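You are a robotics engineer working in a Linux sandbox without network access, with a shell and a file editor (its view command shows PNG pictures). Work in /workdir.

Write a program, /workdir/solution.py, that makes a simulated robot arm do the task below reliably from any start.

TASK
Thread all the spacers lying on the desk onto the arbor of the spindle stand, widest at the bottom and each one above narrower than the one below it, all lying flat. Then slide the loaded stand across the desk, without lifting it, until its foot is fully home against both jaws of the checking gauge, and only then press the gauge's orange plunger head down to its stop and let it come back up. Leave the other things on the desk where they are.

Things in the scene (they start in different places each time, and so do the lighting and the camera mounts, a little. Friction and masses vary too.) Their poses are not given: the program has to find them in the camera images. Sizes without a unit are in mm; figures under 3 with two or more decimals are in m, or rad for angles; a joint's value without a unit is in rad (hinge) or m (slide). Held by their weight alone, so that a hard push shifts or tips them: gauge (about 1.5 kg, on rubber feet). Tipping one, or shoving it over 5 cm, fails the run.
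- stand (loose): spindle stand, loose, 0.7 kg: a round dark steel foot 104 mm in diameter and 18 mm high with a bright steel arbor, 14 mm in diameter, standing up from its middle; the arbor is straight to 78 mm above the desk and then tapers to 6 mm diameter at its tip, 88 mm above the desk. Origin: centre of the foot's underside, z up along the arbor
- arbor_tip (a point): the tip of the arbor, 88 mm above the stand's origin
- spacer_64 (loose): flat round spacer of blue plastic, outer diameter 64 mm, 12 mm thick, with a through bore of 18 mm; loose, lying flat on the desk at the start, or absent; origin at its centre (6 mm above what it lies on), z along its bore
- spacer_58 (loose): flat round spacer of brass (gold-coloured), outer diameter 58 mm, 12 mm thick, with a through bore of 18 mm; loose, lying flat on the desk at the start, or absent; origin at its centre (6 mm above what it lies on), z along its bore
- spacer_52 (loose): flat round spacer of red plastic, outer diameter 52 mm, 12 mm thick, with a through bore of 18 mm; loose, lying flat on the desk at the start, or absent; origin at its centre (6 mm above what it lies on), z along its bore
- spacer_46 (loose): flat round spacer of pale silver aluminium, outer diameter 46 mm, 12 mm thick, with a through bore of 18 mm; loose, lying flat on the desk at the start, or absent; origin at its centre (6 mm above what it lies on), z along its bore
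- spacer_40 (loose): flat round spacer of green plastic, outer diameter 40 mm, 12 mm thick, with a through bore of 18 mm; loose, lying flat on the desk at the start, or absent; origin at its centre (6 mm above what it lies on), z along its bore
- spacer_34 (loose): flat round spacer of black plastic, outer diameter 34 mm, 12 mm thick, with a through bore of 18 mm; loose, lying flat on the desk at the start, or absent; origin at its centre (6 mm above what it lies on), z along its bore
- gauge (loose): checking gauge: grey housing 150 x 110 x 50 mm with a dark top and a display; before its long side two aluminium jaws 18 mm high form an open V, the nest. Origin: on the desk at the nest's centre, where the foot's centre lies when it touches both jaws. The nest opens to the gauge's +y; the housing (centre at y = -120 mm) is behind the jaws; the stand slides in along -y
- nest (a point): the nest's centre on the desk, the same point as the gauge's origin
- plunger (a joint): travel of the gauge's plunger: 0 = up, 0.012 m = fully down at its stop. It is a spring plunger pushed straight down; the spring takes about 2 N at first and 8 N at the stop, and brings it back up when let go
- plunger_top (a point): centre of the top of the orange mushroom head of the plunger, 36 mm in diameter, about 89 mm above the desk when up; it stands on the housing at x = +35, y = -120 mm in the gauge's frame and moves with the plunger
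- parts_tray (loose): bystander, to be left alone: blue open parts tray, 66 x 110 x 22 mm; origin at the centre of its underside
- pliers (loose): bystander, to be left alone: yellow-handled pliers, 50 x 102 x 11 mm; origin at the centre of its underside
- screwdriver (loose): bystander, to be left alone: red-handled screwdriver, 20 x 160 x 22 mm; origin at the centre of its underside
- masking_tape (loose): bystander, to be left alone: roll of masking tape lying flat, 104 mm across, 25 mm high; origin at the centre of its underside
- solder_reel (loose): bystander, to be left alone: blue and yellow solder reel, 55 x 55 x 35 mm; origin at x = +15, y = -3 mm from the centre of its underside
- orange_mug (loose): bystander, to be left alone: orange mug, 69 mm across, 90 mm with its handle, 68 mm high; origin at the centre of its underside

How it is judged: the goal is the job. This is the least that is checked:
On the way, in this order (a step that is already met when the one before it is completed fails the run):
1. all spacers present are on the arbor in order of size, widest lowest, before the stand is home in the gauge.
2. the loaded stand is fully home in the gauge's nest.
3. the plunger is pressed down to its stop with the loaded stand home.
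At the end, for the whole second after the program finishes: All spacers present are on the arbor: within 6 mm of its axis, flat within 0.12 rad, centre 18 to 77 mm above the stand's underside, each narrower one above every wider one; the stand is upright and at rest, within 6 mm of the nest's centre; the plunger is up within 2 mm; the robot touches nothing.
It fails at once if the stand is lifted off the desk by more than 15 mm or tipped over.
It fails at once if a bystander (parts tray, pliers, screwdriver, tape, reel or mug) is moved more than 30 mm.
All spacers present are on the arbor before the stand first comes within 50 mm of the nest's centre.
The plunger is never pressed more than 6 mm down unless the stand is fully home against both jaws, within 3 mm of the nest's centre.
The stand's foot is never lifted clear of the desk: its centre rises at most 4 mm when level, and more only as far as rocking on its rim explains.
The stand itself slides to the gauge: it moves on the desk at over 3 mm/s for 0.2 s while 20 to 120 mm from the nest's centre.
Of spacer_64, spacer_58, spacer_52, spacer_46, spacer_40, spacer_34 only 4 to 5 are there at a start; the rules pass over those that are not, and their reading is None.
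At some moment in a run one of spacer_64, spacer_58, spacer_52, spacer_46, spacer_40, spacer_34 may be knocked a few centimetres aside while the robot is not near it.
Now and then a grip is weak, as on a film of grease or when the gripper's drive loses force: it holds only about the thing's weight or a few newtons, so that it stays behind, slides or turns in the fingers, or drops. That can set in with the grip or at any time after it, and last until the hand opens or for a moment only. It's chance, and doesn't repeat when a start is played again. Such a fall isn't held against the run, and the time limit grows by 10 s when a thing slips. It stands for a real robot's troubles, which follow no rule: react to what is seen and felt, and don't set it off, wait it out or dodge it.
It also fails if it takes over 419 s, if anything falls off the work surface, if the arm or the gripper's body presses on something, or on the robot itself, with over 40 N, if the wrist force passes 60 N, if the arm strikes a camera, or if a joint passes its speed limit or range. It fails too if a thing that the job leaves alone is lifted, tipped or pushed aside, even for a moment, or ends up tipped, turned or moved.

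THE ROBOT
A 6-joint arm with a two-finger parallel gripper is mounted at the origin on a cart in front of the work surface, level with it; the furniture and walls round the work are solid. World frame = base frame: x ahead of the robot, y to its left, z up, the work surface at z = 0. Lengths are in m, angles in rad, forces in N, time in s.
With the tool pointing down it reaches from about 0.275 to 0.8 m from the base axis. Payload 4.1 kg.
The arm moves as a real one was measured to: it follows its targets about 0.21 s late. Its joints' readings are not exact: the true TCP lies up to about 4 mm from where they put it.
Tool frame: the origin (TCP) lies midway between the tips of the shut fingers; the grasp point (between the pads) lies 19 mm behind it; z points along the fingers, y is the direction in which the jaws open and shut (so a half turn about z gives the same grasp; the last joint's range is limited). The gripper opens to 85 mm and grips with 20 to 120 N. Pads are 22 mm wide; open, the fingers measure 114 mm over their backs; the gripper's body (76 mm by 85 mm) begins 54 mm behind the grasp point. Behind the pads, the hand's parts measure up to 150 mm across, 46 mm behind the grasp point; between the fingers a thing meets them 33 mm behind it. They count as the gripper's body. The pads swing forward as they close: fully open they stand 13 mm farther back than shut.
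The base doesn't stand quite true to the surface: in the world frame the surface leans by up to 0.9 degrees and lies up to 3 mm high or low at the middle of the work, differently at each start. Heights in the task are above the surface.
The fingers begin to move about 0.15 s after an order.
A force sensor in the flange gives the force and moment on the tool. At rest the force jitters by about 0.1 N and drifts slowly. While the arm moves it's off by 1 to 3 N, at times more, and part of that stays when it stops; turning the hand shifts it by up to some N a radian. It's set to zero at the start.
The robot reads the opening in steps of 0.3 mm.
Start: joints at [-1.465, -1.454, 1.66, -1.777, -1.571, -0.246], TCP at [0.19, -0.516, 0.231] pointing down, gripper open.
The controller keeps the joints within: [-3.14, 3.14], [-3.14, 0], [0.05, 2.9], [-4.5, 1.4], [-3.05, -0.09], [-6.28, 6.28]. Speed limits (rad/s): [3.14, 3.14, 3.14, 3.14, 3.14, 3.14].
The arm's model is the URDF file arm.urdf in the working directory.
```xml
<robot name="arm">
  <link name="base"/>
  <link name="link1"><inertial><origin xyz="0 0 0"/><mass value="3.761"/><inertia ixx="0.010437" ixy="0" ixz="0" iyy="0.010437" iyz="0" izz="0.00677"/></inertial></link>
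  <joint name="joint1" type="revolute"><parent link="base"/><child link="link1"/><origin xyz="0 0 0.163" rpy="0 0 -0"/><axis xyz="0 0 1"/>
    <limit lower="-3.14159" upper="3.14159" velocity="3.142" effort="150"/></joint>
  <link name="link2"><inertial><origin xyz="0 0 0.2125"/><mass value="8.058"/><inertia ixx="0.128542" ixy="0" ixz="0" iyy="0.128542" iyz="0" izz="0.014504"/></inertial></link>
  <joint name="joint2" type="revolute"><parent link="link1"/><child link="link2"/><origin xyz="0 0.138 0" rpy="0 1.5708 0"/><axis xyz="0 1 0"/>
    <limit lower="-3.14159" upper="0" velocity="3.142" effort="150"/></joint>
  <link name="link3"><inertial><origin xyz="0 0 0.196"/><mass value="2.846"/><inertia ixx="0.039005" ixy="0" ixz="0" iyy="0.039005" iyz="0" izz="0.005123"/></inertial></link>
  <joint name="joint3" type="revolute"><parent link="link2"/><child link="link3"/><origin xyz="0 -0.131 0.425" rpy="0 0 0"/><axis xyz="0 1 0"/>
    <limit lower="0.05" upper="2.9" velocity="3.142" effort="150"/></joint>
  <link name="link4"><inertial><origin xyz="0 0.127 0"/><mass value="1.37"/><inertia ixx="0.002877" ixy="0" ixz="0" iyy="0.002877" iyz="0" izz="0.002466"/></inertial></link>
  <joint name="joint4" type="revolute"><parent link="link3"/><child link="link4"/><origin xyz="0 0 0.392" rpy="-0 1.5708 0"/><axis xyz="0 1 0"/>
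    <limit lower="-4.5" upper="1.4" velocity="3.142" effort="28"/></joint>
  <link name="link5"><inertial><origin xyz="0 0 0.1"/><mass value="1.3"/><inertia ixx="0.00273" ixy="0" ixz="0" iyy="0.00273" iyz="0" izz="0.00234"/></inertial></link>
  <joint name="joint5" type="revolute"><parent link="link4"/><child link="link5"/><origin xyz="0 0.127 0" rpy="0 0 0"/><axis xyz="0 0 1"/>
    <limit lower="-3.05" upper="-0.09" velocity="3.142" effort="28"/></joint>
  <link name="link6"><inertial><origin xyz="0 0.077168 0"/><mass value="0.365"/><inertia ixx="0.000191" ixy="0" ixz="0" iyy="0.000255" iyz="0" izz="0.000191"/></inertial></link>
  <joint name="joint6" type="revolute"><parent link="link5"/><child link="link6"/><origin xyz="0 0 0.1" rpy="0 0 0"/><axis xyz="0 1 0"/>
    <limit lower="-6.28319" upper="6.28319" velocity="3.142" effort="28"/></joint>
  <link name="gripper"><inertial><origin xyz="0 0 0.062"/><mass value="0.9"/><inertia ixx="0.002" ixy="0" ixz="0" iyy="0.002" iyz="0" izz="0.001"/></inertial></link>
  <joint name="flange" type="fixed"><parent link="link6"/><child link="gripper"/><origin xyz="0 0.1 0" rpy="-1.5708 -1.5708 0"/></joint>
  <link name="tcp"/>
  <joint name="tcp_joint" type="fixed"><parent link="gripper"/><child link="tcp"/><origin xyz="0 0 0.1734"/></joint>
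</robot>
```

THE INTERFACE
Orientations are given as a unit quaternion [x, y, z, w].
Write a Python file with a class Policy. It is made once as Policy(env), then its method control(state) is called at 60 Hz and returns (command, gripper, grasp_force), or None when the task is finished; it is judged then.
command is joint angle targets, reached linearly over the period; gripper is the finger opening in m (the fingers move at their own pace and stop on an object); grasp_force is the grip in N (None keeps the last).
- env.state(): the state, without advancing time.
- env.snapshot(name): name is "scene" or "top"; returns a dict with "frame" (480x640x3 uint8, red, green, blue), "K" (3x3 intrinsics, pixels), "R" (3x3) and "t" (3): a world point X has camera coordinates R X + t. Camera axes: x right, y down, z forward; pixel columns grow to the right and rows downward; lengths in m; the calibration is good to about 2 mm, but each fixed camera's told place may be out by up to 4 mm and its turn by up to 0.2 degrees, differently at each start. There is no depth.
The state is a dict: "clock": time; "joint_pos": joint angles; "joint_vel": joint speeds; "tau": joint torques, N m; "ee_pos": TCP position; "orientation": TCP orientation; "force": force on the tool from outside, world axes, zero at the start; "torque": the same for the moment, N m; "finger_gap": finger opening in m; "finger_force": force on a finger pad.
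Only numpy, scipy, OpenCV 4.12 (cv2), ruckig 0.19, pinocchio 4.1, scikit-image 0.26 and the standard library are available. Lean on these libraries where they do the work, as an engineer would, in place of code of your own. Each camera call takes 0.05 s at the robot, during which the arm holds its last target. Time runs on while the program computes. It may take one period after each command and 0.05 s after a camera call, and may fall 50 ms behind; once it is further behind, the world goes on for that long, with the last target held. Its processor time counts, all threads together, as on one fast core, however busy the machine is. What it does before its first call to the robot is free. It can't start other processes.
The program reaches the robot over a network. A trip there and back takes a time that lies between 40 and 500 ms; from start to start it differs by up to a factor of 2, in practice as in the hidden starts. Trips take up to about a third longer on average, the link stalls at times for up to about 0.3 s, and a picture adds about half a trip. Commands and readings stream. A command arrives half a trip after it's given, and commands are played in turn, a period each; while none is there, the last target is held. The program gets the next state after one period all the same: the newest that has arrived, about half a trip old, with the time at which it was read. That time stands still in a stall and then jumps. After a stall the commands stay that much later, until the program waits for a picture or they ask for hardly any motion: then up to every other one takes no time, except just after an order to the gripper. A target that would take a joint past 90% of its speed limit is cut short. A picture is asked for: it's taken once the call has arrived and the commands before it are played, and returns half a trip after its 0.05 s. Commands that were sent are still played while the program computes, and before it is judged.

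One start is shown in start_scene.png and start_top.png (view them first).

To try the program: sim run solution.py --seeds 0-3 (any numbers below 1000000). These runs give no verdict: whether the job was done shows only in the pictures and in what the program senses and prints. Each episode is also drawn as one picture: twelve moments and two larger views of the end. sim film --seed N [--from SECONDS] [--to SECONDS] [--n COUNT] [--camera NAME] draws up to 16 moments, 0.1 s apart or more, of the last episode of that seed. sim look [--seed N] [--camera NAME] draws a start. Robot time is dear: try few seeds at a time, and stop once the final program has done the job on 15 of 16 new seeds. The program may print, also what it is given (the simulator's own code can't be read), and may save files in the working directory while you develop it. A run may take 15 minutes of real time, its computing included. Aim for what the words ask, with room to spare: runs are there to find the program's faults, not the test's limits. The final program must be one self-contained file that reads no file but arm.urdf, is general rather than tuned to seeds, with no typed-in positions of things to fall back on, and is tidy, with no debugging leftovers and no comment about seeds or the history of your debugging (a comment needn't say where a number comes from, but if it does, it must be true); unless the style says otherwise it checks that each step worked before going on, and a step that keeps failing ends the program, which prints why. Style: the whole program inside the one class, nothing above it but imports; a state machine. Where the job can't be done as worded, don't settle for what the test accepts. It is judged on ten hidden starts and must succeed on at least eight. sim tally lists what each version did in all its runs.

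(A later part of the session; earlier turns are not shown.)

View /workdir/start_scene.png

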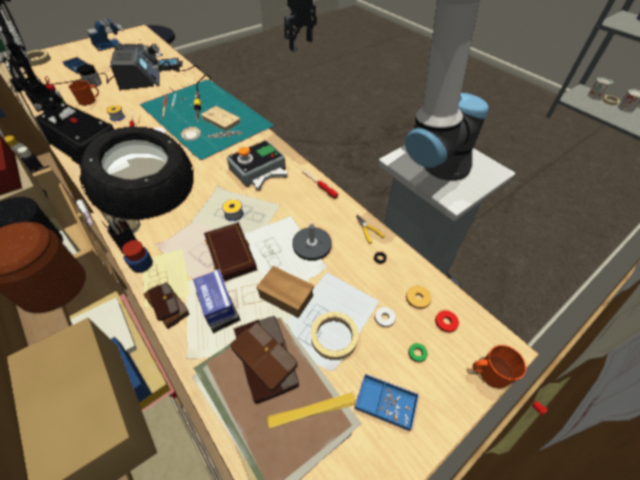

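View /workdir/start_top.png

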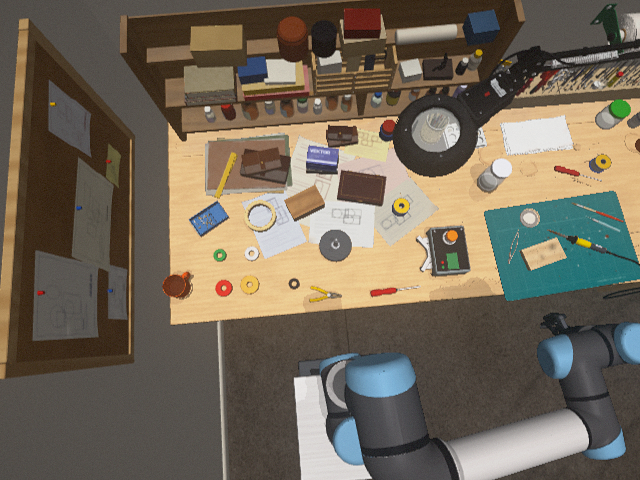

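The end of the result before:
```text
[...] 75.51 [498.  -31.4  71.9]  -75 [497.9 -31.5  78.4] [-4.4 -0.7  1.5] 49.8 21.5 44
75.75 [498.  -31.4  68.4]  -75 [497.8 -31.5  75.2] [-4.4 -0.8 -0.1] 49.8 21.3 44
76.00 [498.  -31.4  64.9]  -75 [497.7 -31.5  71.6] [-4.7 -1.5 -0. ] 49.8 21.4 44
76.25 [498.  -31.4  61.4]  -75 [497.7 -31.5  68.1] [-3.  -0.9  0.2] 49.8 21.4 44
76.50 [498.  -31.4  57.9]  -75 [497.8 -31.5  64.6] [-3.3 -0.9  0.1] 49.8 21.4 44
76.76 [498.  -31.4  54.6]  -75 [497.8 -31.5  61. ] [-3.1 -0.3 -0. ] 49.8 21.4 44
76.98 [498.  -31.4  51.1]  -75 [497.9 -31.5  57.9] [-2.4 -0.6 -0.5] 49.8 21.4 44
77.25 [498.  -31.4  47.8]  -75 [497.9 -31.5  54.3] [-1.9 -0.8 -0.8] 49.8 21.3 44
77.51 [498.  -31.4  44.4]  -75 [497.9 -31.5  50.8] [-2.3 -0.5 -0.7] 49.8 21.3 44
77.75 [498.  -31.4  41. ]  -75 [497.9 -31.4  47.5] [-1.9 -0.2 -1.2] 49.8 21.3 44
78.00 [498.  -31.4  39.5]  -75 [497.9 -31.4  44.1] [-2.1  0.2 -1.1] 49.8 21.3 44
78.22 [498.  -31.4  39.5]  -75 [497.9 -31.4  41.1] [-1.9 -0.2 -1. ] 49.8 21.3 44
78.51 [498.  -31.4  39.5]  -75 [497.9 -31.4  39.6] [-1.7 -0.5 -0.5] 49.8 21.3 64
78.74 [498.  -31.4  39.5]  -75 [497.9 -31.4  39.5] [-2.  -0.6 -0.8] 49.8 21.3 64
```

```bash
cd /workdir; cat > dev/drop.txt <<'E'
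    def hook_init(s):
        s.done=set(); s.dropping=False
        s.D=None
    def _slide(s):
        raise RuntimeError('test ends here')
        yield
    def hook(s,out):
        if s.D is None and s.loose and s.stand is not None:
            k=int(s.stand[0]*1e3/5)%3; s.D=[[.075,.045,.06],[.055,.085,.03],[.065,.035,.05]][k]
        if s.cur!='thread': s.dropping=False
        elif s.target not in s.done and len(s.done)<3 and s.pose[2]>.085 and np.linalg.norm(s.pose[:2]-s.stand)<s.D[len(s.done)]:
            print('DROP',s.target,s.D[len(s.done)]); s.done.add(s.target); s.dropping=True; s.td=s.state['clock']
        if s.cur=='pick' and len(s.done)==3 and s.target not in s.done: s.TIME_LIMIT=0
        if s.dropping and s.state['clock']<s.td+.4: return out[0],s.target/1000+.002,out[2]
        return out
E
cat solution.py dev/wrap.txt dev/drop.txt > dev/t.py; sim run dev/t.py --seeds 5-7
```

```text
seed 5: ran (103.47 s, 3.14 s of it while the program computed)
  peaks (forces smoothed over 0.04 s; joint_speed as a share of its limit): {'wrist_N': 21.15, 'joint_speed': 0.61}
  printed:
      1.0 calibrate>INSPECT Fxy 11 Fz 20 stand [490.7 -27.8] nest [ 527.2 -240.4] -5.0 shift {'top': [2.3, -2.5], 'scene': [-2.3, -0.4]}
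     26.6 inspect>PICK Fxy 0 Fz 0 stand [493.  -30.3] nest [ 529.5 -243. ] -5.0 {64: [440, 271, 10], 58: [557, 268, 10], 40: [439, 367, 10], 34: [563, 352, 10]}
     27.7 pick>THREAD Fxy 11 Fz 21 64 plane [ 0.  -2.3 13.5] ff 22.2 gap 63.4
    DROP 64 0.065
    47 s: spacer 64 slipped out on the way; trying again.
     42.9 thread>INSPECT Fxy 3 Fz 3 
     46.6 inspect>PICK Fxy 5 Fz 3 stand [492.8 -30.2] nest [ 529.8 -243.4] -5.1 {64: [472, 82, 10], 58: [556, 267, 10], 40: [438, 366, 10], 34: [561, 351, 10]}
     51.0 pick>THREAD Fxy 6 Fz 23 64 plane [ 0.  -2.3 13.5] ff 22.1 gap 63.4
     61.6 thread>INSPECT Fxy 3 Fz 2 
     70.2 inspect>PICK Fxy 6 Fz 2 stand [492.8 -30.1] nest [ 529.9 -243.4] -5.1 {58: [556, 267, 10], 40: [438, 366, 10], 34: [579, 312, 10]}
     75.2 pick>THREAD Fxy 5 Fz 11 58 plane [ 0.2  1.2 14.3] ff 21.4 gap 56.8
    DROP 58 0.035
    93 s: spacer 58 slipped out on the way; trying again.
     88.9 thread>INSPECT Fxy 3 Fz 3 
    97 s: spacer 58 is neither on the desk nor on the arbor; trying again.
     92.8 inspect>INSPECT Fxy 4 Fz 3 stand [492.8 -30.1] nest [ 529.8 -243.4] -5.0 {58: [556, 267, 10], 40: [438, 366, 10], 34: [579, 312, 10]}
    99 s: spacer 58 is neither on the desk nor on the arbor; trying again.
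     97.1 inspect>INSPECT Fxy 0 Fz 0 stand [492.8 -30.2] nest [ 529.8 -243.4] -5.0 {58: [556, 267, 10], 40: [438, 366, 10], 34: [579, 312, 10]}
    100 s: spacer 58 is neither on the desk nor on the arbor; trying again.
     98.7 inspect>INSPECT Fxy 0 Fz 0 stand [492.8 -30.1] nest [ 529.8 -243.4] -5.0 {58: [556, 267, 10], 40: [438, 366, 10], 34: [579, 312, 10]}
    Stopped, job not done: spacer 58 is neither on the desk nor on the arbor (4 times)
    saved 1855
seed 6: ran (232.27 s, 2.7 s of it while the program computed)
  peaks (forces smoothed over 0.04 s; joint_speed as a share of its limit): {'wrist_N': 18.04, 'joint_speed': 0.59}
  printed:
      0.9 calibrate>INSPECT Fxy 12 Fz 18 stand [578.7 -19. ] nest [ 517.7 -271.4] -2.5 shift {'top': [1.2, -0.6], 'scene': [-0.9, -1.3]}
     25.7 inspect>PICK Fxy 0 Fz 0 stand [579.8 -19.6] nest [ 518.8 -272.1] -2.6 {58: [575, 321, 10], 52: [556, 137, 10], 46: [542, 367, 10], 40: [448, 137, 10], 34: [428, 359, 10]}
     27.0 pick>THREAD Fxy 12 Fz 13 58 plane [3.5 0.9 3.1] ff 21.4 gap 56.5
    DROP 58 0.055
    50 s: spacer 58 slipped out on the way; trying again.
     45.6 thread>INSPECT Fxy 3 Fz 3 
     49.5 inspect>PICK Fxy 7 Fz 4 stand [579.6 -19.7] nest [ 519.1 -272.4] -2.7 {58: [577, 17, 26], 52: [556, 137, 10], 46: [541, 367, 10], 40: [447, 137, 10], 34: [427, 358, 10]}
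     54.6 pick>SET_DOWN Fxy 5 Fz 8 58 plane [3.5 0.9 3.1] ff 19.5 gap 56.2
     72.1 set_down>INSPECT Fxy 2 Fz 2 
     78.6 inspect>PICK Fxy 4 Fz 3 stand [579.7 -19.6] nest [ 519.1 -272.3] -2.6 {58: [498, 65, 10], 52: [556, 137, 10], 46: [541, 367, 10], 40: [447, 137, 10], 34: [427, 358, 10]}
     83.1 pick>THREAD Fxy 5 Fz 10 58 plane [3.5 0.9 3.1] ff 21.5 gap 57.4
     93.2 thread>INSPECT Fxy 4 Fz 2 
    103.4 inspect>PICK Fxy 7 Fz 3 stand [579.8 -19.6] nest [ 519.1 -272.3] -2.5 {52: [556, 137, 10], 46: [541, 367, 10], 40: [447, 137, 10], 34: [427, 358, 10]}
    108.2 pick>THREAD Fxy 7 Fz 15 52 plane [3.5 0.9 3.1] ff 21.0 gap 51.3
    DROP 52 0.085
    122 s: spacer 52 slipped out on the way; trying again.
    118.8 thread>INSPECT Fxy 3 Fz 2 
    122.0 inspect>PICK Fxy 7 Fz 3 stand [579.7 -19.5] nest [ 519.1 -272.3] -2.6 {52: [570, 53, 10], 46: [541, 367, 10], 40: [447, 137, 10], 34: [427, 358, 10]}
    126.8 pick>SET_DOWN Fxy 4 Fz 3 52 plane [3.5 0.9 3.1] ff 25.0 gap 50.1
    149.2 set_down>INSPECT Fxy 5 Fz 19 
    154.7 inspect>PICK Fxy 4 Fz 3 stand [579.7 -19.6] nest [ 519.1 -272.3] -2.6 {52: [572, 92, 10], 46: [541, 367, 10], 40: [447, 137, 10], 34: [428, 358, 10]}
    159.2 pick>THREAD Fxy 9 Fz 8 52 plane [3.5 0.9 3.1] ff 20.9 gap 50.4
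    170.0 thread>INSPECT Fxy 3 Fz 3 
    180.3 inspect>PICK Fxy 8 Fz 4 stand [579.7 -19.6] nest [ 519.1 -272.3] -2.6 {46: [541, 367, 10], 40: [447, 137, 10], 34: [427, 358, 10]}
    185.8 pick>THREAD Fxy 7 Fz 12 46 plane [3.5 0.9 3.1] ff 20.5 gap 45.0
    DROP 46 0.03
    201 s: spacer 46 slipped out on the way; trying again.
    196.7 thread>INSPECT Fxy 3 Fz 2 
    200.9 inspect>PICK Fxy 6 Fz 3 stand [579.7 -19.8] nest [ 519.1 -272.3] -2.6 {46: [526, 116, 10], 40: [447, 137, 10], 34: [427, 358, 10]}
    205.4 pick>THREAD Fxy 7 Fz 5 46 plane [3.5 0.9 3.1] ff 20.5 gap 45.0
    215.8 thread>INSPECT Fxy 3 Fz 2 
    225.5 inspect>PICK Fxy 7 Fz 3 stand [579.7 -19.7] nest [ 519.1 -272.3] -2.6 {40: [447, 137, 10], 34: [428, 358, 10]}
    Stopped, job not done: out of time
    saved 1856
seed 7: ran (165.77 s, 2.38 s of it while the program computed)
  peaks (forces smoothed over 0.04 s; joint_speed as a share of its limit): {'wrist_N': 18.1, 'joint_speed': 0.61}
  printed:
      0.9 calibrate>INSPECT Fxy 8 Fz 18 stand [519.7  -2.9] nest [ 522.3 -235.5] -6.3 shift {'top': [-1.0, -2.8], 'scene': [2.3, -4.7]}
     25.2 inspect>PICK Fxy 0 Fz 0 stand [518.7  -5.6] nest [ 521.3 -238.3] -6.3 {64: [537, 259, 10], 58: [456, 378, 10], 46: [556, 370, 10], 40: [433, 256, 10], 34: [541, 137, 10]}
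    31 s: a spacer moved while the hand was on its way to spacer 64; trying again.
     26.4 pick>INSPECT Fxy 6 Fz 4 64 plane [ 0.7 -0.  -0.6] ff 0.0 gap 84.0
     31.3 inspect>PICK Fxy 5 Fz 3 stand [518.7  -5.7] nest [ 521.3 -238.3] -6.3 {64: [537, 259, 10], 58: [456, 378, 10], 46: [508, 346, 10], 40: [433, 256, 10], 34: [541, 137, 10]}
     36.7 pick>THREAD Fxy 12 Fz 14 64 plane [ 2.5  0.5 14.3] ff 11.2 gap 61.9
    DROP 64 0.055
    55 s: spacer 64 slipped out on the way; trying again.
     51.3 thread>INSPECT Fxy 4 Fz 3 
     54.8 inspect>PICK Fxy 7 Fz 3 stand [518.3  -5.5] nest [ 521.8 -239. ] -6.3 {64: [529, 87, 10], 58: [455, 376, 10], 46: [507, 344, 10], 40: [432, 255, 10], 34: [542, 149, 10]}
     59.5 pick>THREAD Fxy 5 Fz 10 64 plane [ 2.5  0.5 14.3] ff 22.2 gap 63.4
     70.0 thread>INSPECT Fxy 3 Fz 3 
     78.2 inspect>PICK Fxy 4 Fz 3 stand [518.3  -5.5] nest [ 521.8 -239. ] -6.3 {58: [455, 376, 10], 46: [507, 344, 10], 40: [432, 256, 10], 34: [542, 149, 10]}
     82.1 pick>THREAD Fxy 7 Fz 18 58 plane [ 2.5  0.5 14.3] ff 21.4 gap 56.2
    DROP 58 0.085
    96 s: spacer 58 slipped out on the way; trying again.
     92.4 thread>INSPECT Fxy 3 Fz 2 
     96.4 inspect>PICK Fxy 6 Fz 3 stand [518.3  -5.5] nest [ 521.7 -238.9] -6.3 {58: [506, 79, 10], 46: [507, 344, 10], 40: [432, 256, 10], 34: [542, 149, 10]}
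    100.7 pick>THREAD Fxy 5 Fz 9 58 plane [ 2.5  0.5 14.3] ff 21.4 gap 56.2
    110.6 thread>INSPECT Fxy 3 Fz 2 
    118.9 inspect>PICK Fxy 4 Fz 3 stand [518.3  -5.4] nest [ 521.7 -239. ] -6.3 {46: [507, 344, 10], 40: [432, 256, 10], 34: [542, 149, 10]}
    123.1 pick>THREAD Fxy 6 Fz 12 46 plane [ 2.5  0.5 14.3] ff 20.8 gap 44.1
    DROP 46 0.03
    137 s: spacer 46 slipped out on the way; trying again.
    133.5 thread>INSPECT Fxy 3 Fz 3 
    137.4 inspect>PICK Fxy 4 Fz 3 stand [518.3  -5.6] nest [ 521.8 -238.9] -6.3 {46: [524, 93, 10], 40: [432, 256, 10], 34: [542, 149, 10]}
    141.8 pick>THREAD Fxy 4 Fz 13 46 plane [ 2.5  0.5 14.3] ff 20.5 gap 45.0
    151.2 thread>INSPECT Fxy 3 Fz 2 
    159.6 inspect>PICK Fxy 4 Fz 3 stand [518.3  -5.5] nest [ 521.7 -238.9] -6.3 {40: [432, 256, 10], 34: [542, 149, 10]}
    Stopped, job not done: out of time
    saved 1860
seed 5 drawn, picture: /workdir/pics/film_22_5.png
seed 6 drawn, picture: /workdir/pics/film_22_6.png
seed 7 drawn, picture: /workdir/pics/film_22_7.png
3 run
```

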